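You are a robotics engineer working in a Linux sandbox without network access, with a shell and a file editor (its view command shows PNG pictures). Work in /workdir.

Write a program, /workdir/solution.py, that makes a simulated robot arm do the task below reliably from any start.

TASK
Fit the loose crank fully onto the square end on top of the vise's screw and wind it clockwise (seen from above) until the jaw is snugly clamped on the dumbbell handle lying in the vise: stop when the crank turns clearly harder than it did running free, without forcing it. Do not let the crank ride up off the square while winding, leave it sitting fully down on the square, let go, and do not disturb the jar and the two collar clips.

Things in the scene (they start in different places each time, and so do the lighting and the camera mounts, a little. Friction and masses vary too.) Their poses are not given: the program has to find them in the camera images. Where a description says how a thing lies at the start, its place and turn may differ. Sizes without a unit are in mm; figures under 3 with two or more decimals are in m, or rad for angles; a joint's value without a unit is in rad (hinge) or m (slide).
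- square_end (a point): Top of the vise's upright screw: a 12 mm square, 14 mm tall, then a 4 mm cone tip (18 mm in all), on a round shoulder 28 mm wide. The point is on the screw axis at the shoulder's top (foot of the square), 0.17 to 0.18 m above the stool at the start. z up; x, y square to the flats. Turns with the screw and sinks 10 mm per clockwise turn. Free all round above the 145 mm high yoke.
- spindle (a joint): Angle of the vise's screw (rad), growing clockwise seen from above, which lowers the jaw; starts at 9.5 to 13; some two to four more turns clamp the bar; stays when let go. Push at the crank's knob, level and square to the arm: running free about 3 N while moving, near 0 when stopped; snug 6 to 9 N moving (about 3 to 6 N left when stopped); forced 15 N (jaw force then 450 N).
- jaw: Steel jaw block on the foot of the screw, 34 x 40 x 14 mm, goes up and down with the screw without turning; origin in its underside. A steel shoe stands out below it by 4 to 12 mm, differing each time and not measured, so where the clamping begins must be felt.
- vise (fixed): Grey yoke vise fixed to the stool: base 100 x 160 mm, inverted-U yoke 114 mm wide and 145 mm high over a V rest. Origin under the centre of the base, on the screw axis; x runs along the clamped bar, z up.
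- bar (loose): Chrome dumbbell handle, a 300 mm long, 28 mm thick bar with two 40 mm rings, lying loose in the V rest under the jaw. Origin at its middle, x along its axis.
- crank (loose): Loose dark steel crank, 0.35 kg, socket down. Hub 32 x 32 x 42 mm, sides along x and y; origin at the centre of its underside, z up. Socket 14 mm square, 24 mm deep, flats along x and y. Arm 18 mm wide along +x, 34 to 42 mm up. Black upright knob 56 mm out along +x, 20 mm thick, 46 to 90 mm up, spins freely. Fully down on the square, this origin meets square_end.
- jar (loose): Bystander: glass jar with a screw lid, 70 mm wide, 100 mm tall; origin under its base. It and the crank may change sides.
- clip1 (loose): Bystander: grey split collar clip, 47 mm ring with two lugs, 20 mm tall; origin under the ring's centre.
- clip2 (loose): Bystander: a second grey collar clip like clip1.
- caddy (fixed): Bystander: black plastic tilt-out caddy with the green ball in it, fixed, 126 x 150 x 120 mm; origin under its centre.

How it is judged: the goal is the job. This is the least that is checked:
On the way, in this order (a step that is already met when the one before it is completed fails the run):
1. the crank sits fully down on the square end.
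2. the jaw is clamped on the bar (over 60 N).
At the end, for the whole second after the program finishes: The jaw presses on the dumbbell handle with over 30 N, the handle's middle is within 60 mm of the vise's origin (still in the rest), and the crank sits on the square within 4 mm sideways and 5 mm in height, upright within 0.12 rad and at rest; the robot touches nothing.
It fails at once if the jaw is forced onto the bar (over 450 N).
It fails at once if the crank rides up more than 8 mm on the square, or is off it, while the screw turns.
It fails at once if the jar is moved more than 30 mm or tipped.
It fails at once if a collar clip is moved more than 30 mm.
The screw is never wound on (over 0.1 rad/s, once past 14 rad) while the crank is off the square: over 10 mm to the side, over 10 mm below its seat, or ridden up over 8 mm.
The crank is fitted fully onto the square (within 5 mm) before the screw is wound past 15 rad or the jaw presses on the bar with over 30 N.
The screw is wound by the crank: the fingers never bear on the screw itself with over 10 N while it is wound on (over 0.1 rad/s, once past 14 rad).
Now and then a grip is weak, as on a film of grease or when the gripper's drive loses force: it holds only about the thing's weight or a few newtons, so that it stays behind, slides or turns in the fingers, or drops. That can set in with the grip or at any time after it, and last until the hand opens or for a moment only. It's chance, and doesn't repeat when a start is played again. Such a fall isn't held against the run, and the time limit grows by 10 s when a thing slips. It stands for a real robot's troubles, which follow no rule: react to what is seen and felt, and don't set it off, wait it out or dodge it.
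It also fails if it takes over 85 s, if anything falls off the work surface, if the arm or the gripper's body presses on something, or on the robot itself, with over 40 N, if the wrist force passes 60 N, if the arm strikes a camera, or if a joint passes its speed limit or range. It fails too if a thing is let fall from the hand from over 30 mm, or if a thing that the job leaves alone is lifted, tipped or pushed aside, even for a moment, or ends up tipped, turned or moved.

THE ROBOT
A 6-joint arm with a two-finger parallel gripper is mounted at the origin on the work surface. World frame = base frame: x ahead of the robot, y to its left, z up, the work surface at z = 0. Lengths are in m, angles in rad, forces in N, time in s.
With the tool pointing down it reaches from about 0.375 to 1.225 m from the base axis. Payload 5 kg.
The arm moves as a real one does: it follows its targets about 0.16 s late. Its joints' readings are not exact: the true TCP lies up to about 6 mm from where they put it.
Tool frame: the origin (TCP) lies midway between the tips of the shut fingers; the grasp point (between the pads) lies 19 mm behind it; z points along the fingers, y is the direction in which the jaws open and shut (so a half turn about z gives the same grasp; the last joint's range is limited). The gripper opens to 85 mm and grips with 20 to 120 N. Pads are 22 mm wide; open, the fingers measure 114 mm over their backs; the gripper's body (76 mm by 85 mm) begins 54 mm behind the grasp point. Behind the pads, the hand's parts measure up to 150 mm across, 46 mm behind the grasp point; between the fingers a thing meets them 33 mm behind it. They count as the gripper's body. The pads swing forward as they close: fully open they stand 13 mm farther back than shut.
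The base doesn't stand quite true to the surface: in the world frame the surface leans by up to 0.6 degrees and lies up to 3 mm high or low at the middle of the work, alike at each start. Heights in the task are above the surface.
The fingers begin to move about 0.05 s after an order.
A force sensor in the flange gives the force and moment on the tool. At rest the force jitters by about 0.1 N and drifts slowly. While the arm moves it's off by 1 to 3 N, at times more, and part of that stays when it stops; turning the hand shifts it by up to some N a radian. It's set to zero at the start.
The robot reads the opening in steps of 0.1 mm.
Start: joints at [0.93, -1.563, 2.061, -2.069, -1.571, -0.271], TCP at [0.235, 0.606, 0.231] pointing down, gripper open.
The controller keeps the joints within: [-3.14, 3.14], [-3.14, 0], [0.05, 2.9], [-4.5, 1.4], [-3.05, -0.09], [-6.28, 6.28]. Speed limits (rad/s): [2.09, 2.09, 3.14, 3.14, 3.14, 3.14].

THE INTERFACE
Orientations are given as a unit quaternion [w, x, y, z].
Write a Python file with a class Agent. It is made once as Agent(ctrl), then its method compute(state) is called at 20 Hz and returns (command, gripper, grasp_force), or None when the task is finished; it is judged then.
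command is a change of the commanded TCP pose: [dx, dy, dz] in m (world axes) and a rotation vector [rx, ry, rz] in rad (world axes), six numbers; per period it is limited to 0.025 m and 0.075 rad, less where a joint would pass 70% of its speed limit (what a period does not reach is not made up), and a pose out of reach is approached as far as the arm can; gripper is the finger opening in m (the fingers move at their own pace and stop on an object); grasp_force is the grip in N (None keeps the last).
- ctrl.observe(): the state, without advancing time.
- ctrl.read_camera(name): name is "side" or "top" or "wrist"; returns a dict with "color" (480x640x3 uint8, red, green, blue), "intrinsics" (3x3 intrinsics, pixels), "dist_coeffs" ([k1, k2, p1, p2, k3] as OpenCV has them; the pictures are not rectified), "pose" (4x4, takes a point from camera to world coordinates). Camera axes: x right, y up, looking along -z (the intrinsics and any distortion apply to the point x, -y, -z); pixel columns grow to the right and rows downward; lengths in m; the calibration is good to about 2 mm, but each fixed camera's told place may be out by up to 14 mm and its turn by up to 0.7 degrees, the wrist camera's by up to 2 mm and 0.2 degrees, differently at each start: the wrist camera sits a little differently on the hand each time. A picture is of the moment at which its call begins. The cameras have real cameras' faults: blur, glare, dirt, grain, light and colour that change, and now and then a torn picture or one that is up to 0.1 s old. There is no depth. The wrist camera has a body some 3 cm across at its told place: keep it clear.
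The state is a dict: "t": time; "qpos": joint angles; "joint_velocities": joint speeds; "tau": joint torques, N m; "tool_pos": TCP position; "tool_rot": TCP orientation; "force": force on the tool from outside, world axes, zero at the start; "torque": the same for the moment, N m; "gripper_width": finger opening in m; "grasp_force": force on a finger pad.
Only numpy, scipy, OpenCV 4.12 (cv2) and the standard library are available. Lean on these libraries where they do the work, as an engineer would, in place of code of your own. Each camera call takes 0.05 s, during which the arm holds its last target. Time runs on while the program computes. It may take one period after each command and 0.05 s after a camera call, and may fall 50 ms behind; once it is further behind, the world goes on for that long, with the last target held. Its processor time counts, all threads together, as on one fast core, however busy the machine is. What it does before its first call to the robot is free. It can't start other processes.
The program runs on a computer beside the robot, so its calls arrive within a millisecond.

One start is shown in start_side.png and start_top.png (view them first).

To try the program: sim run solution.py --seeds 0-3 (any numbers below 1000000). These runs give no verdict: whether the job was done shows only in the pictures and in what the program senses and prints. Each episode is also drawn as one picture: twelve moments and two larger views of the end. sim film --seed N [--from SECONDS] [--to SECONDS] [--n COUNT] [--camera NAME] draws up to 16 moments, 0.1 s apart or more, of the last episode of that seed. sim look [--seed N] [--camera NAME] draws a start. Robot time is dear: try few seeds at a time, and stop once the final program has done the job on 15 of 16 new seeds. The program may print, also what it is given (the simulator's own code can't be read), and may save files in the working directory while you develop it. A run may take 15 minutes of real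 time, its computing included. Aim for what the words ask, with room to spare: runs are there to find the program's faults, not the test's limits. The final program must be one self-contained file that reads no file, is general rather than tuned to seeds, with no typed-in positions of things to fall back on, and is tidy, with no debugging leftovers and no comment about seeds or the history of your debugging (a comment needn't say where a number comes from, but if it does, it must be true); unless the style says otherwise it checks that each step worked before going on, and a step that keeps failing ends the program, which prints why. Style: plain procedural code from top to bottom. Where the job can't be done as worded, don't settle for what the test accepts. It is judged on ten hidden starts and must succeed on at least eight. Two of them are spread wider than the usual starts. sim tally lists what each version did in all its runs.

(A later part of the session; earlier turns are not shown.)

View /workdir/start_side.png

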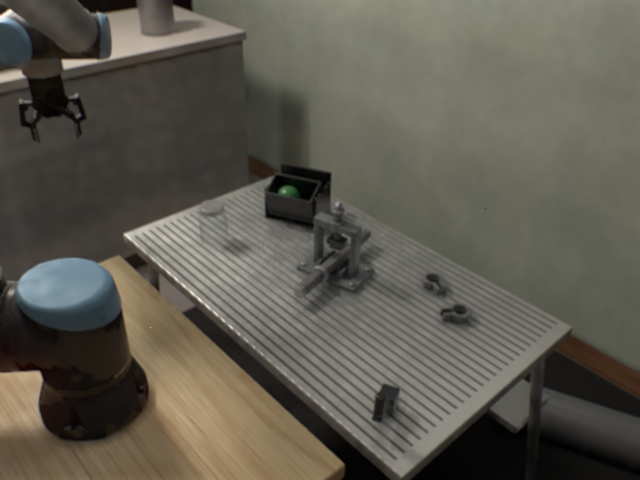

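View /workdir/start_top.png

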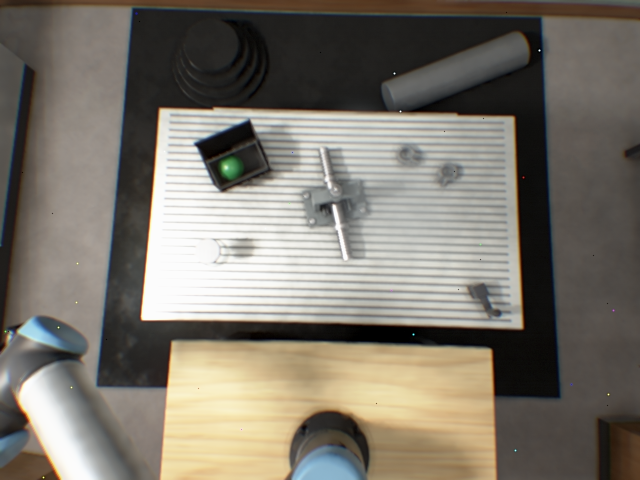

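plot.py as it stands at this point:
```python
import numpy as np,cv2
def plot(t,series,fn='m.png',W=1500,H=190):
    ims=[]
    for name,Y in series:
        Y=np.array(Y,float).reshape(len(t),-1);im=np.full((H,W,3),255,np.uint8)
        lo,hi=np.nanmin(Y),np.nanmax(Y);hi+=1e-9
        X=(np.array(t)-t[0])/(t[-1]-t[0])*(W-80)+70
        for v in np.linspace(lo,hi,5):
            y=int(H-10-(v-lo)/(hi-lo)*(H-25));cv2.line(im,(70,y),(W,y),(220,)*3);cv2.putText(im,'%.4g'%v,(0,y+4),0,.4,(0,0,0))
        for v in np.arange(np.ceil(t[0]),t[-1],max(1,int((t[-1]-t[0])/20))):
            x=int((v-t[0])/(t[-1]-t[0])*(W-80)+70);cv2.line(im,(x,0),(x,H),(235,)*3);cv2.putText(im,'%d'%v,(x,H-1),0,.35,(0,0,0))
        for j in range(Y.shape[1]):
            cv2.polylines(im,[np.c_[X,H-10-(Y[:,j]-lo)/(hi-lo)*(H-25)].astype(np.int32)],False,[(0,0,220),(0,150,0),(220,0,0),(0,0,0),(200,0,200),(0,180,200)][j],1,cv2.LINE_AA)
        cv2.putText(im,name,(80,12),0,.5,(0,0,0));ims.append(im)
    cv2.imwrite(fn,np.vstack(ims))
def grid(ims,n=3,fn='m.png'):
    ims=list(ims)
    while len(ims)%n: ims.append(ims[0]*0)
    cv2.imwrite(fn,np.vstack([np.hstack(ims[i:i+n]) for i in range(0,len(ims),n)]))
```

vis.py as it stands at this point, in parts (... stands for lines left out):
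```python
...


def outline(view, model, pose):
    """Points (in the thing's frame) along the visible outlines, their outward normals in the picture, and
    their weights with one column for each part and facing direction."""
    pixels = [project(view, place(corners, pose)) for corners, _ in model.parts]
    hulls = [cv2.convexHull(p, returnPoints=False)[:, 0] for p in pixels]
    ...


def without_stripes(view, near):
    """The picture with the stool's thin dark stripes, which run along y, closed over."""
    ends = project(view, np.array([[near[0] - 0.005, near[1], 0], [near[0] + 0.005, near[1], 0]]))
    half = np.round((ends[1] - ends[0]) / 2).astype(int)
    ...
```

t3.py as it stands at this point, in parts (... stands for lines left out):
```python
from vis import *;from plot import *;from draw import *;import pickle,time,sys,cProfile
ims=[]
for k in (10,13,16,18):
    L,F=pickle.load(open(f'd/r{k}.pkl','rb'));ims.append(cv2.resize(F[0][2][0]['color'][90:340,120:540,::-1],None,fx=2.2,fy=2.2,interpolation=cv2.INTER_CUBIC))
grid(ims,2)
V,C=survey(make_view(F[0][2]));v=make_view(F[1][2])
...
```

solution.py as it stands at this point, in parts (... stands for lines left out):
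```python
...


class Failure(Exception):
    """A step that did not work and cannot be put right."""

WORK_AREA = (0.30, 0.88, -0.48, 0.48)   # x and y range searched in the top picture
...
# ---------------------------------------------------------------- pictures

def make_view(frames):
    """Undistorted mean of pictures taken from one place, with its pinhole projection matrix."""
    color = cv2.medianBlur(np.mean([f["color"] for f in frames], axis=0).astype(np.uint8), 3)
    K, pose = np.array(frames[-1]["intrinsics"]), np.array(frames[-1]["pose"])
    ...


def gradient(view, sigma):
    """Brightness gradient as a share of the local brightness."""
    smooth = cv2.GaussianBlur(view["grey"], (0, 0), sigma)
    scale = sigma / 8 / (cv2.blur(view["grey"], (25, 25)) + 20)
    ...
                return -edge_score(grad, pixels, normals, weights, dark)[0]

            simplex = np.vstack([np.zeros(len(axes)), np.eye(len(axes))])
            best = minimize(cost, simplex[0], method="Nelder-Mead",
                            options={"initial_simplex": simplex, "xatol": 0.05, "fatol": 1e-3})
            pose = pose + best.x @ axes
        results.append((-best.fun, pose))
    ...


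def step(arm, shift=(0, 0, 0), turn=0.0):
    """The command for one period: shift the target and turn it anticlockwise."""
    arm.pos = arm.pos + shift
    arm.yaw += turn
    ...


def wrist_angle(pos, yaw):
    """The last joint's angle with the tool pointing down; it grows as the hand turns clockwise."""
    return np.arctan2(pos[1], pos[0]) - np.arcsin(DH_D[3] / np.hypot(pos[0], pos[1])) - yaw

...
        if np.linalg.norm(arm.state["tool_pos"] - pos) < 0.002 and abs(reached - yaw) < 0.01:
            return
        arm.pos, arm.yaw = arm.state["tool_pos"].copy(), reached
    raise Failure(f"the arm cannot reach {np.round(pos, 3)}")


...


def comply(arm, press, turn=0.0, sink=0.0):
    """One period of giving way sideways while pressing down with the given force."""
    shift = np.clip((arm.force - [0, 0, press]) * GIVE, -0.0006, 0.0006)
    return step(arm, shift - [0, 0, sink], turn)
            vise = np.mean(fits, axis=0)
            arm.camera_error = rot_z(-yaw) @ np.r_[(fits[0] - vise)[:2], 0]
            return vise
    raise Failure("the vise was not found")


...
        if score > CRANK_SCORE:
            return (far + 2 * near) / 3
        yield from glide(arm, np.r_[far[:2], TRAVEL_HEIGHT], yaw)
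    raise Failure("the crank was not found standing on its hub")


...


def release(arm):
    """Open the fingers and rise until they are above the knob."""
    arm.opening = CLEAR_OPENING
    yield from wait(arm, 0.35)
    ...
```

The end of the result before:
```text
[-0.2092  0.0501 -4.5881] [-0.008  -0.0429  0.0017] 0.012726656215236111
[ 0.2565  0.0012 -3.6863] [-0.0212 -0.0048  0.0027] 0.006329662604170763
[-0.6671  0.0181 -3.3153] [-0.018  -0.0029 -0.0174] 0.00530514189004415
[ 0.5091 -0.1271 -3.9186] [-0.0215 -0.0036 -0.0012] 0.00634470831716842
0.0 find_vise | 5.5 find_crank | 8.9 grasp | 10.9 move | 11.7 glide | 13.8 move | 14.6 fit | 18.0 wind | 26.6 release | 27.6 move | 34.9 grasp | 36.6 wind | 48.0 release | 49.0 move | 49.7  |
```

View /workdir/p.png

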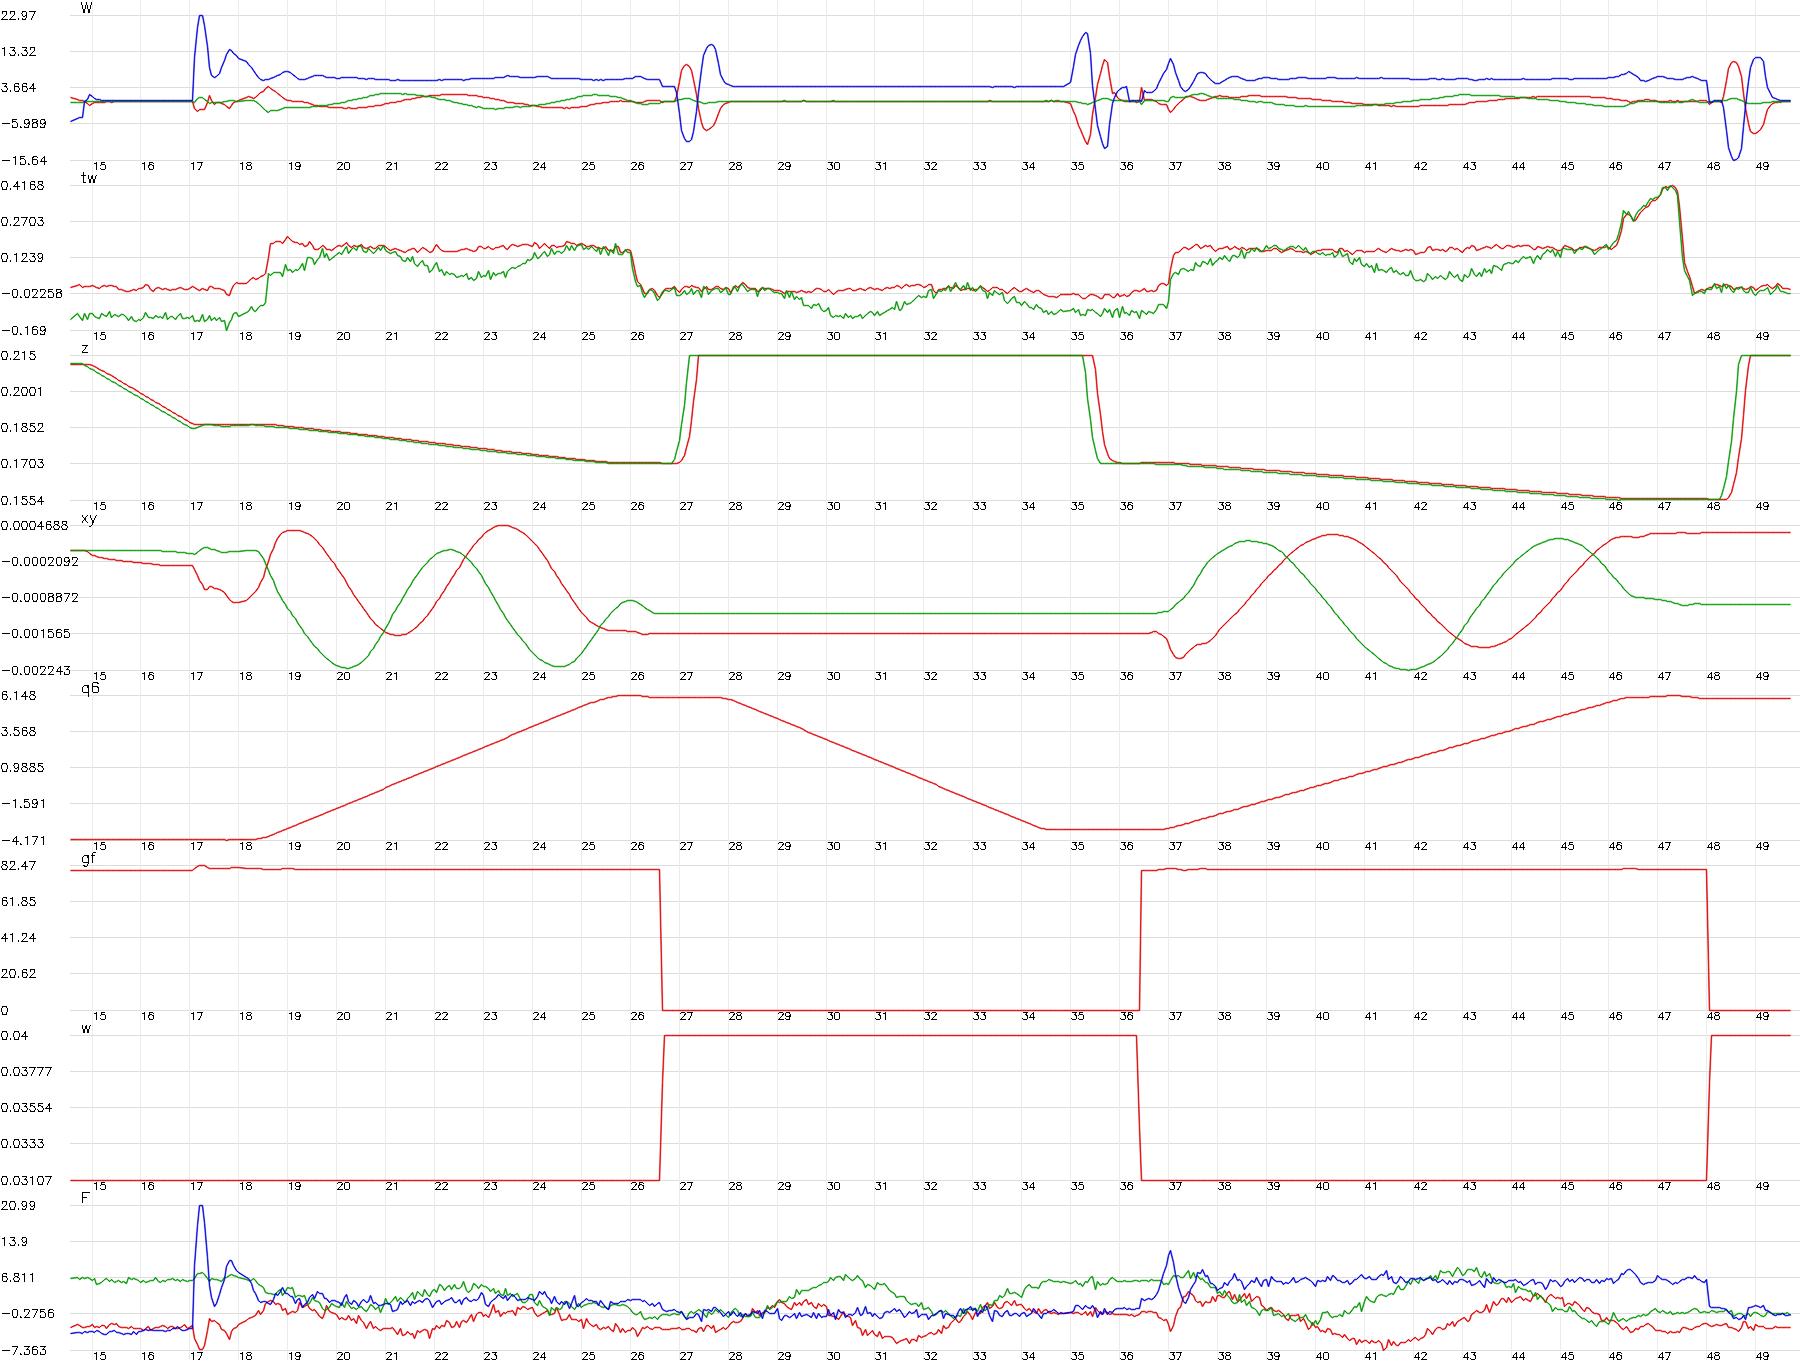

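```bash
cd /workdir; cat > solution.py <<'E'
"""Fit the crank on the vise's square end and wind it until the jaw is snug.

The top camera gives rough places, which the wrist camera refines by fitting edge models. The hand takes the
crank by its hub, feels it onto the square and winds it with the last joint, taking a new grip when that joint
runs out. Every step is a generator of arm commands; job() at the bottom strings them together.
Lengths are in m, angles in rad, forces in N, moments in N m. A pose is (x, y, z, yaw).
"""
from collections import deque
from types import SimpleNamespace

import cv2
import numpy as np
from scipy.optimize import minimize
from scipy.spatial.transform import Rotation

cv2.setNumThreads(1)

# The arm: link sizes, and the torques that its own weight and the last joint's speed take.
DT = 0.05
DH_D = (0.181, 0, 0, 0.174, 0.12, 0.29)
DH_A = (0, -0.613, -0.571, 0, 0, 0)
DH_ALPHA = (np.pi / 2, 0, 0, np.pi / 2, -np.pi / 2, 0)
UPPER_ARM_WEIGHT, FOREARM_WEIGHT, WRIST_WEIGHT = -97.3, -42.45, -4.1
WRIST_DRAG = 0.1
WRIST_LIMIT = 6.15                      # usable range of the last joint, either way
FIT_WRIST = -3.9                        # its angle when fitting starts, leaving room to feel for the square
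CAMERA_REACH = 0.083                    # from the tool's axis to the wrist camera

# Motion.
TURN_SPEED, WIND_SPEED, CREEP_SPEED = 1.45, 1.0, 0.2
RAMP = 0.35                             # seconds to speed up or slow down
GIVE = np.array([4e-5, 4e-5, 2e-5])     # how far the hand yields per newton in one period
TRAVEL_HEIGHT = 0.25

# The crank and the screw.
GRIP_FORCE = 80
GRIP_HEIGHT = 0.012                     # of the TCP above the hub's underside
GRIP_WIDTH, CLEAR_OPENING = 0.0312, 0.052
SEAT_HEIGHT = 0.175                     # of the square's foot at the start, give or take 5 mm
SINK = 0.010 / (2 * np.pi)              # of the screw per radian
HALF_PLAY = 0.175                       # the crank turns this far on the square from the middle of its play
FREE_TWIST = 0.17                       # 3 N at the knob
SNUG_TWIST = 0.24                       # on top of running free: some 7 N at the knob in all
SURELY_FREE, MOST_WINDING = 9.5, 29.0   # bounds, with margin, on the two to four turns up to the clamping

# Vision.
WORK_AREA = (0.30, 0.88, -0.48, 0.48)   # x and y range that is searched
MAP_STEP = 0.004
VISE_SCORE, CRANK_SCORE = 0.22, 0.2     # least edge scores that count as a find


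class Failure(Exception):
    """A step that did not work and cannot be put right."""


# ---------------------------------------------------------------- shapes

def box(x0, x1, half_y, z0, z1):
    return np.array([[x, y, z] for x in (x0, x1) for y in (-half_y, half_y) for z in (z0, z1)])


def cylinder(x, y, radius, z0, z1):
    a = np.linspace(0, 2 * np.pi, 16, endpoint=False)
    return np.vstack([np.c_[x + radius * np.cos(a), y + radius * np.sin(a), np.full(16, z)] for z in (z0, z1)])


def rot_z(angle):
    c, s = np.cos(angle), np.sin(angle)
    return np.array([[c, -s, 0], [s, c, 0], [0, 0, 1]])


def place(points, pose):
    return points @ rot_z(pose[3]).T + pose[:3]


# A model lists convex parts, nearest to the camera first, each with the weight of its outline (0: it only
# hides others). A dark model is matched by its silhouette alone.
VISE = SimpleNamespace(dark=False, parts=[
    (cylinder(0, 0, 0.019, 0.14, 0.185), 0),                                # screw
    (box(-0.014, 0.014, 0.057, 0.145, 0.145), 1.5),                         # top of the yoke
    (box(-0.015, 0.015, 0.058, 0.01, 0.145), 0),                            # yoke
    (cylinder(0, 0, 0.021, -0.16, 0.16)[:, ::-1] + [0, 0, 0.05], 0),        # bar
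    *[(cylinder(x, y, 0.0075, 0.016, 0.016), 1.5) for x in (-0.036, 0.036) for y in (-0.068, 0.068)],  # bolts
    (box(-0.05, 0.05, 0.08, 0.012, 0.012), 0.7)])                           # base
CRANK = SimpleNamespace(dark=True, parts=[
    (cylinder(0.056, 0, 0.010, 0.046, 0.090), 0.7),                         # knob
    (box(-0.016, 0.016, 0.016, 0, 0.042), 1.3),                             # hub
    (box(0, 0.068, 0.009, 0.034, 0.042), 1)])                               # arm
CRANK_ON_VISE = SimpleNamespace(dark=False, parts=[
    (cylinder(0.056, 0, 0.010, 0.046, 0.088), 0.7),
    (box(0.016, 0.068, 0.009, 0.042, 0.042), 1),
    (box(-0.016, 0.016, 0.016, 0.042, 0.042), 1.3)])


# ---------------------------------------------------------------- pictures

def make_view(frames):
    """Undistorted mean of pictures taken from one place, with its pinhole projection matrix."""
    color = cv2.medianBlur(np.mean([f["color"] for f in frames], axis=0).astype(np.uint8), 3)
    K, pose = np.array(frames[-1]["intrinsics"]), np.array(frames[-1]["pose"])
    color = cv2.undistort(color, K, np.array(frames[-1]["dist_coeffs"])).astype(np.float32)
    return SimpleNamespace(color=color, grey=cv2.cvtColor(color, cv2.COLOR_RGB2GRAY),
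                           P=K @ np.diag([1, -1, -1]) @ np.linalg.inv(pose)[:3])


def look(arm, camera="wrist"):
    return make_view([arm.ctrl.read_camera(camera) for _ in range(2)])


def project(view, points):
    h = points @ view.P[:, :3].T + view.P[:, 3]
    return (h[..., :2] / h[..., 2:]).astype(np.float32)


# ---------------------------------------------------------------- rough places

def plan_view(view):
    """The picture laid out on a level grid: log brightness with the stool's stripes wiped out, and greenness."""
    x0, x1, y0, y1 = WORK_AREA
    x, y = np.mgrid[x0 - 0.16:x1 + 0.16:MAP_STEP, y0 - 0.16:y1 + 0.16:MAP_STEP]
    points = np.dstack([x, y, 0 * x + 0.035])
    color = cv2.remap(view.color, project(view, points), None, cv2.INTER_LINEAR)
    light = np.log(cv2.GaussianBlur(color.mean(2), (0, 0), 0.5) + 20)
    return SimpleNamespace(points=points, light=cv2.morphologyEx(light, cv2.MORPH_CLOSE, np.ones((3, 1))),
                           green=color[..., 1] - (color[..., 0] + color[..., 2]) / 2,
                           inside=(x > x0 + 0.03) & (x < x1 - 0.04) & (y > y0 + 0.02) & (y < y1 - 0.02))


def distance_map(plan, point):
    return np.linalg.norm(plan.points[..., :2] - point[:2], axis=2)


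def darkness(plan, size):
    """How much darker than their surroundings things up to the given size are."""
    cells = round(size / MAP_STEP) | 1
    return cv2.morphologyEx(plan.light, cv2.MORPH_BLACKHAT, np.ones((cells, cells)))


def footprint(rects, yaw, half):
    """Plan view of a union of rectangles (x0, x1, half width), turned by yaw."""
    n = int(half / MAP_STEP)
    x, y = np.mgrid[-n:n + 1, -n:n + 1] * MAP_STEP
    u, v = x * np.cos(yaw) + y * np.sin(yaw), y * np.cos(yaw) - x * np.sin(yaw)
    depth = np.max([np.minimum(np.minimum(u - x0, x1 - u), w - abs(v)) for x0, x1, w in rects], axis=0)
    return np.clip(depth / MAP_STEP + 0.5, 0, 1).astype(np.float32)


def best_places(plan, dark, rects, half, yaws, allowed, contrast_power):
    """The four poses at which a footprint best matches a darkness map."""
    scores = []
    for yaw in yaws:
        shape = footprint(rects, yaw, half)
        contrast = np.maximum(cv2.matchTemplate(dark, shape, cv2.TM_CCOEFF), 0) / shape.sum()
        score = cv2.matchTemplate(dark, shape, cv2.TM_CCOEFF_NORMED) * contrast ** contrast_power
        scores.append(np.pad(score, len(shape) // 2))
    best, turn = (allowed & plan.inside) * np.max(scores, axis=0), np.argmax(scores, axis=0)
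    places = []
    for _ in range(4):
        i = np.unravel_index(best.argmax(), best.shape)
        places.append(np.r_[plan.points[i][:2], 0, yaws[turn[i]]])
        best[distance_map(plan, places[-1]) < half] = 0
    return places


def ball_place(plan):
    """Where the green ball is, and so the dark caddy that is not to be taken for anything else."""
    spot = plan.inside * (cv2.GaussianBlur(plan.green, (0, 0), 3) - cv2.GaussianBlur(plan.green, (0, 0), 12))
    return plan.points[np.unravel_index(spot.argmax(), spot.shape)]


def vise_places(plan, ball):
    dark = plan.inside * np.minimum(darkness(plan, 0.18), 0.6)
    return best_places(plan, dark, [(-0.05, 0.05, 0.08), (-0.15, 0.15, 0.016)], 0.155,
                       np.linspace(-0.8, 0.8, 17), distance_map(plan, ball) > 0.13, 0.1)


def crank_places(plan, ball, vise):
    u, v, _ = np.abs(np.moveaxis((plan.points - vise[:3]) @ rot_z(vise[3]), 2, 0))
    on_vise = (u < 0.06) & (v < 0.09) | (u < 0.18) & (v < 0.035)
    small = darkness(plan, 0.06)
    in_large = darkness(plan, 0.24) - small > 0.7
    dark = cv2.morphologyEx(small, cv2.MORPH_TOPHAT, np.ones((1, 35)))      # drops the stool's long edges
    return best_places(plan, dark, [(-0.017, 0.017, 0.017), (0, 0.066, 0.01)], 0.075, np.arange(-12, 12) * np.pi / 12,
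                       (distance_map(plan, ball) > 0.07) & ~on_vise & ~in_large, 0.3)


# ---------------------------------------------------------------- edge fitting

def outline(view, model, pose):
    """Points (in the thing's frame) along the visible outlines, their outward normals in the picture, and
    their weights, with one column for each side of each part."""
    pixels = [project(view, place(corners, pose)) for corners, _ in model.parts]
    hulls = [cv2.convexHull(p, returnPoints=False)[:, 0] for p in pixels]
    points, normals, weights = [], [], []
    for k, (corners, weight) in enumerate(model.parts):
        covers = [pixels[j][hulls[j]] for j in range(len(hulls) if model.dark else k) if j != k]
        for a, b in zip(hulls[k], np.roll(hulls[k], -1)):
            edge = pixels[k][b] - pixels[k][a]
            length = np.hypot(*edge)
            if not weight or length < 0.5:
                continue
            count = int(length / 5) + 1
            row = np.zeros(4 * len(hulls), np.float32)
            row[4 * k + round(np.arctan2(*edge) / (np.pi / 2)) % 4] = weight * length / count
            for s in (np.arange(count) + 0.5) / count:
                pixel = (pixels[k][a] + s * edge).tolist()
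                if all(cv2.pointPolygonTest(c, pixel, True) < -1.5 for c in covers):
                    points.append(corners[a] + s * (corners[b] - corners[a]))
                    normals.append([edge[1] / length, -edge[0] / length])
                    weights.append(row)
    weights = np.array(weights)
    return np.array(points), np.array(normals, np.float32), weights[:, weights.any(0)]


def without_stripes(view, near):
    """The picture with the stool's thin dark stripes, which run along y, closed over."""
    ends = project(view, np.array([[near[0] - 0.005, near[1], 0], [near[0] + 0.005, near[1], 0]]))
    half = np.round((ends[1] - ends[0]) / 2).astype(int)
    n = np.abs(half).max()
    kernel = cv2.line(np.zeros((2 * n + 1, 2 * n + 1), np.uint8), n - half, n + half, 1)
    return cv2.morphologyEx(cv2.GaussianBlur(view.grey, (0, 0), 0.8), cv2.MORPH_CLOSE, kernel)


def gradient(grey, sigma):
    """Brightness gradient as a share of the local brightness."""
    smooth = cv2.GaussianBlur(grey, (0, 0), sigma)
    scale = sigma / 8 / (cv2.blur(grey, (25, 25)) + 20)
    return np.dstack([cv2.Sobel(smooth, cv2.CV_32F, 1, 0) * scale, cv2.Sobel(smooth, cv2.CV_32F, 0, 1) * scale])


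def edge_score(grad, model, pixels, normals, weights):
    """How well each row of outline pixels lies on edges of the right direction, from 0 to 1.

    The square root favours poses at which every side finds an edge over those with a few strong ones.
    """
    g = cv2.remap(grad, pixels, None, cv2.INTER_LINEAR)
    across = g[..., 0] * normals[:, 0] + g[..., 1] * normals[:, 1]
    along = g[..., 0] * normals[:, 1] - g[..., 1] * normals[:, 0]
    strength = np.maximum((across if model.dark else abs(across)) - abs(along), 0)
    support = strength / (strength + (0.08 if model.dark else 0.03)) @ weights
    return (np.sqrt(support * weights.sum(0)).sum(-1) / weights.sum()) ** 2


def search(view, grad, model, guess, reach, spread):
    """The three best poses on a grid within reach of the guess's place and within spread of its yaw."""
    steps = np.arange(-reach, reach + 1e-6, 0.002)
    shifts = np.array([[dx, dy, 0] for dx in steps for dy in steps])
    moves = (shifts @ view.P[:, :3].T).astype(np.float32)
    found = []
    for turn in np.arange(-spread, spread + 1e-6, 0.14 if model.dark else 0.06):
        pose = guess + [0, 0, 0, turn]
        points, normals, weights = (a[::2] for a in outline(view, model, pose))
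        h = (place(points, pose) @ view.P[:, :3].T + view.P[:, 3]).astype(np.float32) + moves[:, None]
        scores = edge_score(grad, model, h[..., :2] / h[..., 2:], normals, weights)
        found.append((scores.max(), pose + np.r_[shifts[scores.argmax()], 0]))
    return [pose for _, pose in sorted(found, key=lambda f: -f[0])[:3]]


def locate(view, model, guess, reach, spread, free_height=False):
    """(score, pose) of a model near a guess: a grid search, then a climb on coarse and on fine edges."""
    grads = [gradient(without_stripes(view, guess), 2.0), gradient(view.grey, 1.1)]
    axes = np.diag([0.001, 0.001, 0.002, 0.015])[[True, True, free_height, True]]
    simplex = np.vstack([np.zeros(len(axes)), np.eye(len(axes))])
    results = []
    for pose in search(view, grads[0], model, guess, reach, spread):
        for grad in grads:
            points, normals, weights = outline(view, model, pose)

            def score(at, edges):
                return edge_score(edges, model, project(view, place(points, at))[None], normals, weights)[0]

            best = minimize(lambda change: -score(pose + change @ axes, grad), simplex[0], method="Nelder-Mead",
                            options={"initial_simplex": simplex, "xatol": 0.05, "fatol": 1e-3})
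            pose = pose + best.x @ axes
        results.append((min(score(pose, edges) for edges in grads), pose))
    return max(results, key=lambda r: r[0])


# ---------------------------------------------------------------- touch

def joint_force(state, twist):
    """Force on the tool, from the joint torques of a slow arm pointing down; it does not shift as the hand turns.

    The last joint's own torque is largely inertia, so the moment about the vertical is passed in.
    """
    q = state["qpos"]
    frame, jacobian_t = np.diag([-1.0, -1, 1, 1]), []
    for angle, d, a, alpha in zip(q, DH_D, DH_A, DH_ALPHA):
        jacobian_t.append(np.r_[np.cross(frame[:3, 2], state["tool_pos"] - frame[:3, 3]), frame[:3, 2]])
        link = np.eye(4)
        link[:3, :3] = Rotation.from_euler("ZX", [angle, alpha]).as_matrix()
        link[:3, 3] = rot_z(angle) @ [a, 0, d]
        frame = frame @ link
    elbow = WRIST_WEIGHT + FOREARM_WEIGHT * np.cos(q[1] + q[2])
    load = np.array([0, elbow + UPPER_ARM_WEIGHT * np.cos(q[1]), elbow, WRIST_WEIGHT, 0, 0]) - state["tau"]
    load[5] = -twist
    return np.linalg.solve(jacobian_t, load)[:3]


def sense(arm, state):
    """Update the felt force and the twist (the moment against clockwise turning).

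    The flange sensor's offset changes as the hand turns; at steady speed the last joint's torque corrects it.
    """
    arm.state = state
    speed = state["joint_velocities"][5]
    arm.speeds.append(speed)
    if np.ptp(arm.speeds) < 0.01 and np.ptp(arm.turns) < 1e-4:
        drive = state["tau"][5] - WRIST_DRAG * speed
        arm.twist_offset += 0.3 * (state["torque"][2] - drive - arm.twist_offset)
    arm.twists.append(state["torque"][2] - arm.twist_offset)
    arm.twist = np.mean(arm.twists)
    arm.force = joint_force(state, arm.twist) - arm.tare


def holding(arm):
    """Whether the hub lies flat between the pads and they press on it as hard as they should."""
    return abs(arm.state["gripper_width"] - GRIP_WIDTH) < 0.0015 and arm.state["grasp_force"] > 0.75 * GRIP_FORCE


def empty(arm):
    return arm.state["gripper_width"] < 0.01


# ---------------------------------------------------------------- motion

def step(arm, shift=(0, 0, 0), turn=0.0):
    """The command for one period: shift the target and turn it anticlockwise."""
    arm.pos = arm.pos + shift
    arm.yaw += turn
    arm.turns.append(turn)
    return np.r_[shift, 0, 0, turn], arm.opening, GRIP_FORCE


def comply(arm, press, turn=0.0, sink=0.0):
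    """One period of giving way sideways while pressing down with the given force."""
    shift = np.clip((arm.force - [0, 0, press]) * GIVE - [0, 0, sink], -0.0006, 0.0006)
    return step(arm, shift, turn)


def wait(arm, seconds):
    for _ in range(round(seconds / DT)):
        yield step(arm)


def wrist_angle(pos, yaw):
    """The last joint's angle with the tool pointing down; it grows as the hand turns clockwise."""
    return np.arctan2(pos[1], pos[0]) - np.arcsin(DH_D[3] / np.hypot(pos[0], pos[1])) - yaw


def glide(arm, pos, yaw, speed=0.45):
    """Send the target along a straight line, speeding up and slowing down evenly."""
    shift, turn = pos - arm.pos, yaw - arm.yaw
    wrist_turn = wrist_angle(pos, yaw) - wrist_angle(arm.pos, arm.yaw)
    seconds = max(np.linalg.norm(shift) / speed, abs(turn) / TURN_SPEED, abs(wrist_turn) / 1.6, 0.15)
    shares = np.convolve(np.ones(int(seconds / DT) + 1), np.ones(round(RAMP / DT)))
    for share in shares / shares.sum():
        yield step(arm, share * shift, share * turn)


def move(arm, pos, yaw, speed=0.45):
    """Glide to a pose, come to rest, and check that the arm got there."""
    for _ in range(3):
        yield from glide(arm, pos, yaw, speed)
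        for k in range(30):
            yield step(arm)
            if k > 2 and np.abs(arm.state["joint_velocities"]).max() < 0.01:
                break
        reached = arm.state["qpos"][0] - arm.state["qpos"][5]
        if np.linalg.norm(arm.state["tool_pos"] - pos) < 0.002 and abs(reached - yaw) < 0.01:
            return
        arm.pos, arm.yaw = arm.state["tool_pos"].copy(), reached
    raise Failure(f"the arm cannot reach {np.round(pos, 3)}")


def while_holding(arm, commands):
    """Pass commands on as long as the grip is good. True if they all went out."""
    for command in commands:
        yield command
        if not holding(arm):
            return False
    return True


def mean_force(arm):
    """The felt force once the arm is still."""
    samples = []
    for _ in range(6):
        yield step(arm)
        samples.append(arm.force)
    return np.mean(samples[3:], axis=0)


def zero_force(arm):
    arm.tare = arm.tare + (yield from mean_force(arm))
    arm.force = np.zeros(3)


def over(target, height, yaw=0.0, back=0.0):
    """TCP position above a target, drawn back so that the wrist camera comes more nearly over it."""
    return np.r_[target[:2], height] - rot_z(yaw) @ [back, 0, 0]


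def nearest_yaw(arm, pos, yaw):
    """Of the hand yaws a half turn apart, the nearest that the last joint allows."""
    yaws = [y for y in yaw + np.pi * np.arange(-6, 7) if abs(wrist_angle(pos, y)) < WRIST_LIMIT - 0.15]
    return min(yaws, key=lambda y: abs(y - arm.yaw))


# ---------------------------------------------------------------- finding things

def find_vise(arm, places):
    """The vise's pose from two opposite views that agree; what they differ by is the wrist camera's own error."""
    for rough in [places[0], *places]:
        yaw = nearest_yaw(arm, rough, rough[3] + np.pi / 2)
        other = yaw + np.pi if wrist_angle(rough, yaw + np.pi) > 0.2 - WRIST_LIMIT else yaw - np.pi
        yield from move(arm, over(rough, TRAVEL_HEIGHT, yaw, 0.03), yaw)
        score, first = locate(look(arm), VISE, rough, 0.07, 0.36, True)
        print('vise', score, first)
        if score < VISE_SCORE:
            continue
        yield from move(arm, over(first, TRAVEL_HEIGHT, other, 0.03), other)
        score, second = locate(look(arm), VISE, first * [1, 1, 0, 1], 0.03, 0.18, True)
        print('vise', score, second)
        if score > VISE_SCORE and np.linalg.norm((first - second)[:2]) < 0.011 and abs(first[3] - second[3]) < 0.06:
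            arm.camera_error = rot_z(-yaw) @ np.r_[(first - second)[:2] / 2, 0]
            return (first + second) / 2
    raise Failure("the vise was not found")


def see(arm, model, guess, reach, spread):
    """The pose of a model in the wrist camera, corrected for the camera's own error, or None."""
    error = np.r_[rot_z(arm.yaw) @ arm.camera_error, 0]
    score, pose = locate(look(arm), model, guess + error, reach, spread)
    print('see', score, pose - error, guess)
    return pose - error if score > CRANK_SCORE else None


def grasp_yaw(arm, crank, vise):
    """Hand yaw that closes the fingers across the hub with little turning and the camera clear of the vise."""
    def cost(yaw):
        camera = crank[:3] + rot_z(yaw) @ [CAMERA_REACH, 0, 0]
        crowded = np.linalg.norm((camera - vise[:3])[:2]) < 0.12
        wrist = wrist_angle(crank, yaw)
        return abs(yaw - arm.yaw) + abs(wrist - FIT_WRIST) + 20 * crowded + 100 * (abs(wrist) > WRIST_LIMIT - 0.1)

    return min(crank[3] + np.pi * np.arange(-6, 7), key=cost)


def check_place(arm, rough, vise):
    """Look for the standing crank near a rough place. If it is there, stop above it and return its pose."""
    rough = np.r_[rough[:2], vise[2], rough[3]]
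    yaw = grasp_yaw(arm, rough, vise)
    yield from move(arm, over(rough, TRAVEL_HEIGHT, yaw, 0.04), yaw)
    far = see(arm, CRANK, rough, 0.07, np.pi)
    if far is None:
        return None
    yaw = grasp_yaw(arm, far, vise)
    if abs(yaw - arm.yaw) > 0.5:
        yield from glide(arm, over(far, TRAVEL_HEIGHT), yaw)
    yield from move(arm, over(far, far[2] + 0.14), yaw)
    near = see(arm, CRANK, far, 0.01, 0.14)
    if near is None:
        yield from glide(arm, over(far, TRAVEL_HEIGHT), yaw)
        return None
    return (far + near) / 2


def find_crank(arm, places, ball, vise):
    """Try the likely places first, then scan each half of the work area with the wrist camera."""
    for rough in places:
        crank = yield from check_place(arm, rough, vise)
        if crank is not None:
            return crank
    x0, x1, y0, y1 = WORK_AREA
    halves = [np.array([(x0 + x1) / 2, y0 + share * (y1 - y0), 0.45]) for share in (0.27, 0.73)]
    for pos in sorted(halves, key=lambda p: abs(p[1] - arm.pos[1])):
        yield from move(arm, pos, nearest_yaw(arm, pos, np.pi / 2))
        view = look(arm)
        fits = [locate(view, CRANK, rough, 0.024, np.pi) for rough in crank_places(plan_view(view), ball, vise)]
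        score, rough = max(fits, key=lambda f: f[0])
        print('scan', fits)
        crank = (yield from check_place(arm, rough, vise)) if score > 0.8 * CRANK_SCORE else None
        if crank is not None:
            return crank
    raise Failure("the crank was not found standing on its hub")


# ---------------------------------------------------------------- bringing the crank to the square

def grasp(arm, crank, yaw):
    """Come down from above the crank and close on its hub. True if the grip is good."""
    arm.opening = CLEAR_OPENING
    yield from move(arm, over(crank, crank[2] + GRIP_HEIGHT), yaw, 0.25)
    yield from zero_force(arm)
    arm.opening = 0
    yield from wait(arm, 0.45)
    return holding(arm)


def release(arm):
    """Open the fingers and rise until they are above the knob."""
    arm.opening = CLEAR_OPENING
    yield from wait(arm, 0.35)
    yield from glide(arm, arm.pos + [0, 0, 0.11], arm.yaw, 0.25)


def carry(arm, vise):
    """Lift the crank, check its weight, and bring it just above the square. True if the grip held."""
    if not (yield from while_holding(arm, move(arm, arm.pos + [0, 0, 0.008], arm.yaw, 0.05))):
        return False
    weight = -(yield from mean_force(arm))[2]
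    print('weight', weight)
    if weight < 2.0:
        return False
    yaw = wrist_angle(vise, 0) - FIT_WRIST
    height = vise[2] + SEAT_HEIGHT + GRIP_HEIGHT
    for leg in (glide(arm, over(arm.pos, height + 0.05), arm.yaw, 0.3),
                glide(arm, over(vise, height + 0.05), yaw),
                move(arm, over(vise, height + 0.028), yaw)):
        if not (yield from while_holding(arm, leg)):
            return False
    return True


def put_back(arm, crank, vise):
    """Stand the crank, if it is still in the hand, where it was picked up; then rise with the hand open."""
    rest = crank[2] + GRIP_HEIGHT
    if not empty(arm) and np.linalg.norm((arm.pos - crank[:3])[:2]) > 0.01:
        yield from glide(arm, over(arm.pos, TRAVEL_HEIGHT), arm.yaw)
        yield from glide(arm, over(crank, TRAVEL_HEIGHT), arm.yaw_at_pickup)
    if not empty(arm) and arm.pos[2] > rest + 0.035:
        yield from glide(arm, over(crank, rest + 0.035), arm.yaw, 0.3)
    level = arm.state["force"][2]
    while not empty(arm) and arm.pos[2] > rest and arm.state["force"][2] < level + 10:
        # A weak grip gives way by itself, so the crank can then go down quickly.
        yield step(arm, [0, 0, -min(0.0007 if holding(arm) else 0.003, arm.pos[2] - rest + 1e-6)])
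    yield from wait(arm, 0.3)
    arm.opening = CLEAR_OPENING
    yield from wait(arm, 0.4)
    yield from glide(arm, over(arm.pos, TRAVEL_HEIGHT), arm.yaw, 0.3)
    arm.opening = 0.085


def press_home(arm, floor):
    """Press down, rocking within the socket's play, until the hand sinks no farther or reaches the floor."""
    heights = deque(maxlen=8)
    for k in range(120):
        yield comply(arm, 10, 0.006 * np.cos(k * np.pi / 8), 0.0002 * (arm.force[2] < 4))
        heights.append(arm.pos[2])
        if arm.pos[2] < floor or len(heights) == heights.maxlen and np.ptp(heights) < 0.0004:
            return


def fit(arm, vise):
    """Lower the held crank onto the square and turn it anticlockwise until it drops on and the screw resists.

    Returns how far the hub then stands above the expected seat, or None if it did not find the square.
    """
    seat = vise[2] + SEAT_HEIGHT + GRIP_HEIGHT
    floor = seat - 0.022
    yield from zero_force(arm)
    while arm.force[2] < 3:
        if arm.pos[2] < seat - 0.012 or empty(arm):
            return None
        yield comply(arm, 8, sink=0.0003)
    for _ in range(5):
        yield comply(arm, 8)
    level = arm.state["tool_pos"][2]
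    print('touch', level - seat)
    while arm.twist > -0.55 * FREE_TWIST:
        if wrist_angle(arm.pos, arm.yaw) < -WRIST_LIMIT or arm.pos[2] < floor or empty(arm):
            return None
        yield comply(arm, 8, 0.028)
        if arm.state["tool_pos"][2] < level - 0.0015:
            yield from press_home(arm, floor)
            level = arm.state["tool_pos"][2]
    for _ in range(7):
        yield comply(arm, 8, -HALF_PLAY / 7)
    yield from press_home(arm, floor)
    print('home', arm.state["tool_pos"][2] - seat)
    return arm.state["tool_pos"][2] - seat


def mount_crank(arm, places, ball, vise):
    """Get the crank fully onto the square. Returns its pose there, and whether the hand still has it as it should."""
    for _ in range(4):
        crank = yield from find_crank(arm, places, ball, vise)
        arm.yaw_at_pickup = grasp_yaw(arm, crank, vise)
        in_hand = np.pi * round((crank[3] - arm.yaw_at_pickup) / np.pi)
        if (yield from grasp(arm, crank, arm.yaw_at_pickup)) and (yield from carry(arm, vise)):
            start, yaw = arm.pos, arm.yaw
            for _ in range(2):
                above = yield from fit(arm, vise)
                if above is not None and above < 0.007:
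                    firm = holding(arm) and above > -0.007
                    return np.r_[arm.pos[:2], vise[2] + SEAT_HEIGHT + above * firm, arm.yaw + in_hand], firm
                yield from glide(arm, over(arm.pos, start[2]), arm.yaw, 0.05)
                if not holding(arm):
                    break
                yield from move(arm, start, yaw)
        print("The crank slipped or would not go on: picking it up again.")
        yield from put_back(arm, crank, vise)
        places = [crank]
    raise Failure("the crank could not be fitted onto the square")


# ---------------------------------------------------------------- winding

def stroke(arm, screw):
    """Turn the held crank clockwise until it is "snug", the last joint is at its "limit", or the grip "slips"."""
    speed, start_yaw, start_z = 0.0, arm.yaw, arm.state["tool_pos"][2]
    while True:
        room = WRIST_LIMIT - wrist_angle(arm.pos, arm.yaw)
        free = np.median(screw.twists[20:]) if len(screw.twists) > 40 else FREE_TWIST
        extra = arm.twist - free
        off_thread = arm.state["tool_pos"][2] - (start_z - SINK * (start_yaw - arm.yaw))
        if not holding(arm) or abs(off_thread) > 0.004:
            outcome = "slips"
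            break
        if extra > SNUG_TWIST or room < 0.01:
            outcome = "snug" if extra > SNUG_TWIST else "limit"
            break
        if screw.wound > MOST_WINDING:
            raise Failure("the crank still runs free after more than four turns")
        if extra > 0.06:
            screw.creep = 0.15
            if speed > CREEP_SPEED:
                # The target runs ahead of the arm: take some of that lead back before creeping on.
                for turn in (0.07 * min(speed, 1), 0, 0, 0):
                    yield comply(arm, 6, turn)
                speed = 0.0
                continue
        wanted = CREEP_SPEED if screw.creep > 0 else TURN_SPEED if screw.wound < SURELY_FREE else WIND_SPEED
        speed = min(np.clip(wanted, speed - 0.1, speed + 0.15), np.sqrt(6 * room))
        turn = min(speed * DT, room)
        yield comply(arm, 6, -turn, SINK * turn)
        screw.wound += turn
        if arm.twist > free / 2:
            screw.creep -= turn
            screw.twists.append(arm.twist)
            screw.path.append(arm.pos[:2])
    screw.height -= SINK * max(start_yaw - arm.yaw - HALF_PLAY, 0)
    for _ in range(5):
        yield comply(arm, 6)
    screw.free, screw.last = free, arm.twist
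    print(outcome, 'free %.3f end %.3f wound %.2f off %.4f'%(free, arm.twist, screw.wound, off_thread), arm.pos, arm.state['gripper_width'], arm.state['grasp_force'])
    # Ease back to the middle of the play, or the crank would spring round when let go.
    for k in range(12):
        yield comply(arm, 4, HALF_PLAY / 7 * (k < 7))
    return outcome


def regrasp(arm, screw, crank_yaw):
    """Let go, turn the hand back above the knob, and take the hub again. Returns the crank's yaw in the hand."""
    for _ in range(3):
        yield from release(arm)
        needed = 1.0 if screw.creep > 0 else min(MOST_WINDING - 3 - screw.wound, 9.0)
        yaws = [y for y in crank_yaw + np.pi * np.arange(-12, 13) if abs(wrist_angle(arm.pos, y)) < WRIST_LIMIT - 0.5]
        yaw = next((y for y in yaws if y > arm.yaw - 1 and WRIST_LIMIT - wrist_angle(arm.pos, y) > needed), yaws[-1])
        crank = np.r_[np.mean(screw.path, axis=0), screw.height, crank_yaw]
        yield from move(arm, over(crank, crank[2] + 0.12), yaw)
        seen = see(arm, CRANK_ON_VISE, crank, 0.004, 0.6)
        if seen is not None:
            yaw, crank_yaw = yaw + seen[3] - crank_yaw, seen[3]
        if (yield from grasp(arm, crank, yaw)):
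            yield from press_home(arm, arm.pos[2] - 0.008)
            return crank_yaw - yaw
    raise Failure("the crank could not be gripped again on the square")


def job(arm):
    plan = plan_view(look(arm, "top"))
    ball = ball_place(plan)
    vise = yield from find_vise(arm, vise_places(plan, ball))
    crank, firm = yield from mount_crank(arm, crank_places(plan, ball, vise), ball, vise)

    screw = SimpleNamespace(wound=0.0, creep=0.0, height=crank[2], twists=[], path=[crank[:2]])
    in_hand = crank[3] - arm.yaw if firm else (yield from regrasp(arm, screw, crank[3]))
    for _ in range(8):
        if (yield from stroke(arm, screw)) == "snug":
            break
        in_hand = yield from regrasp(arm, screw, arm.yaw + in_hand)
    else:
        raise Failure("the grip kept slipping while winding")
    yield from release(arm)
    if screw.wound < SURELY_FREE:
        raise Failure("the crank turned hard long before the jaw could have reached the bar")

    crank = np.r_[np.mean(screw.path, axis=0), screw.height, arm.yaw + in_hand]
    yield from move(arm, over(crank, crank[2] + 0.12), arm.yaw)
    if see(arm, CRANK_ON_VISE, crank, 0.004, 0.6) is None:
        raise Failure("the jaw is snug, but the crank could not be made out on the square")
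    print(f"Clamped after {screw.wound / (2 * np.pi):.1f} turns: {screw.last:.2f} N m against {screw.free:.2f} running free.")


class Agent:
    def __init__(self, ctrl):
        state = ctrl.observe()
        self.arm = SimpleNamespace(
            ctrl=ctrl, state=state, pos=state["tool_pos"].copy(), yaw=state["qpos"][0] - state["qpos"][5],
            opening=0.085, camera_error=np.zeros(3), tare=np.zeros(3), force=np.zeros(3), twist=0.0,
            twist_offset=0.0, twists=deque(maxlen=2), speeds=deque(maxlen=4), turns=deque([0], maxlen=10))
        self.commands = job(self.arm)

    def compute(self, state):
        sense(self.arm, state)
        try:
            return next(self.commands, None)
        except Failure as failure:
            print(f"Stopped: {failure}.")
            return None
E
cat > t5.py <<'E'
from solution import *;from plot import grid as G;import pickle,time,sys
np.set_printoptions(precision=4,suppress=True,linewidth=170)
def draw(v,model,pose,s=130,o=320,txt=''):
    P,N,W=outline(v,model,pose);q=project(v,place(P,pose));c=np.clip(q.mean(0).astype(int),s,[640-s,480-s])
    im=cv2.resize(v.color[c[1]-s:c[1]+s,c[0]-s:c[0]+s,::-1].astype(np.uint8),(o,o),interpolation=cv2.INTER_CUBIC)
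    for p in (q-c+s+.5)*o/2/s: cv2.circle(im,p.astype(int),1,(0,0,255),-1)
    cv2.putText(im,txt,(3,o-5),0,.5,(255,255,0))
    return im
if __name__=='__main__':
  ims=[]
  for k in range(19):
    L,F=pickle.load(open(f'd/r{k}.pkl','rb'));pl=plan_view(make_view(F[0][2]));b=ball_place(pl);V=vise_places(pl,b)
    sc,v=locate(make_view(F[1][2]),VISE,V[0],.07,.36,True);print(k,'%.2f'%sc,v,np.array(crank_places(pl,b,v))[:,:2].ravel())
    if k in(0,2,3,5):
      for f in F[-2:]:
        st=f[3];v=make_view(f[2])
        for M in (CRANK,CRANK_ON_VISE):
          r=[locate(v,M,np.r_[st['tool_pos']-[0,0,.11],st['qpos'][0]-st['qpos'][5]+sd],.004,.6) for sd in (0,np.pi)];r.sort(key=lambda a:-a[0])
          print('    ',M.dark,'%.2f %.2f'%(r[0][0],r[1][0]),r[0][1],locate(v,M,r[0][1],.002,0,True)[1])
        ims.append(draw(v,M,r[0][1],130,400))
  G(ims,4)
E
export OMP_NUM_THREADS=1; python3 t5.py
```

View /workdir/m.png

```text
0 0.32 [ 0.6579  0.0809 -0.0001 -0.2868] [ 0.524 -0.312  0.728 -0.32   0.732 -0.18   0.752  0.36 ]
     True 0.44 0.14 [0.66   0.0793 0.1573 3.292 ] [0.6589 0.0795 0.1604 3.2929]
     False 0.44 0.24 [0.6597 0.0792 0.1573 3.2884] [0.6585 0.0794 0.1611 3.2909]
     True 0.26 0.09 [ 0.6604  0.0825  0.1504 -0.9779] [ 0.6604  0.0825  0.1506 -0.9796]
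     False 0.34 0.18 [ 0.6599  0.082   0.1504 -0.9734] [ 0.66    0.081   0.1538 -0.972 ]
1 0.34 [ 0.5829 -0.0651  0.0029 -0.2437] [ 0.572 -0.252  0.64   0.12   0.836 -0.244  0.724  0.076]
2 0.34 [0.4475 0.0779 0.0017 0.2638] [ 0.58  -0.22   0.712 -0.292  0.68  -0.172  0.836 -0.212]
     True 0.41 0.18 [0.4518 0.0753 0.1605 6.3482] [0.4509 0.0753 0.1624 6.3499]
     False 0.52 0.26 [0.4507 0.0758 0.1605 6.336 ] [0.4481 0.075  0.1683 6.3519]
     True 0.22 0.12 [ 0.4479  0.0811  0.1455 -3.0008] [ 0.4485  0.0813  0.1468 -2.9982]
     False 0.48 0.29 [ 0.4462  0.0826  0.1455 -2.9714] [ 0.4469  0.0827  0.1467 -2.972 ]
3 0.32 [0.4704 0.0621 0.0003 0.0385] [ 0.528  0.172  0.556  0.028  0.716 -0.216  0.824  0.116]
     True 0.29 0.17 [0.4733 0.06   0.154  6.353 ] [0.4738 0.0601 0.1533 6.3533]
     False 0.43 0.25 [0.4735 0.0602 0.154  6.3797] [0.4708 0.06   0.1599 6.381 ]
     True 0.38 0.19 [ 0.4704  0.0583  0.1431 -0.5932] [ 0.4699  0.059   0.1448 -0.6002]
     False 0.46 0.26 [ 0.471   0.0578  0.1431 -0.594 ] [ 0.4676  0.0603  0.1499 -0.5931]
4 0.34 [ 0.534  -0.0531 -0.0004 -0.129 ] [ 0.404 -0.368  0.728 -0.196  0.668 -0.32   0.516  0.164]
5 0.40 [ 0.5025  0.0792  0.0029 -0.0779] [ 0.536  0.212  0.692 -0.22   0.648 -0.34   0.632  0.316]
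     True 0.35 0.22 [0.5024 0.0769 0.162  6.4081] [0.5011 0.0768 0.1627 6.4058]
     False 0.56 0.33 [0.5036 0.0774 0.162  6.4019] [0.5057 0.0776 0.1564 6.3919]
     True 0.34 0.16 [ 0.5019  0.0775  0.1512 -0.2868] [ 0.5036  0.077   0.1471 -0.2874]
     False 0.55 0.30 [ 0.5032  0.0772  0.1512 -0.2926] [ 0.505   0.0766  0.1478 -0.2908]
6 0.27 [ 0.4382 -0.1341 -0.0001 -0.2425] [ 0.544 -0.248  0.436  0.224  0.744 -0.164  0.688 -0.264]
7 0.34 [ 0.5778 -0.0553  0.0041 -0.1404] [ 0.472 -0.372  0.728 -0.28   0.524  0.2    0.752 -0.16 ]
8 0.45 [ 0.5161  0.0956 -0.0016 -0.2897] [ 0.432 -0.344  0.64   0.288  0.496 -0.304  0.636 -0.32 ]
9 0.45 [ 0.557   0.0246 -0.0027 -0.1959] [ 0.42   0.144  0.772  0.264  0.692 -0.156  0.632 -0.28 ]
10 0.41 [ 0.5347  0.1264 -0.0029 -0.2609] [ 0.652  0.132  0.704 -0.18   0.412  0.196  0.748 -0.304]
11 0.31 [ 0.6304 -0.0708 -0.001  -0.2598] [ 0.592 -0.32   0.728  0.196  0.708 -0.308  0.584  0.3  ]
12 0.38 [ 0.6242  0.0897  0.0005 -0.1405] [ 0.508  0.184  0.724 -0.128  0.744 -0.252  0.468  0.076]
13 0.31 [ 0.4333  0.112   0.0075 -0.1167] [ 0.692 -0.284  0.708 -0.132  0.576  0.288  0.424  0.012]
14 0.40 [ 0.4569 -0.0854 -0.0017 -0.1266] [0.436 0.28  0.732 0.296 0.668 0.396 0.64  0.232]
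15 0.28 [ 0.4475 -0.0012 -0.001   0.1818] [ 0.528 -0.168  0.748 -0.192  0.668 -0.304  0.656  0.444]
16 0.39 [ 0.5381 -0.0536 -0.0024 -0.2449] [ 0.636 -0.248  0.568  0.252  0.824  0.14   0.764 -0.148]
17 0.33 [ 0.5654  0.133   0.0006 -0.0858] [ 0.496  0.376  0.38   0.116  0.632  0.092  0.72  -0.348]
18 0.46 [ 0.5564  0.0286 -0.0014  0.0613] [ 0.596  0.244  0.804  0.392  0.74  -0.284  0.48  -0.232]
```

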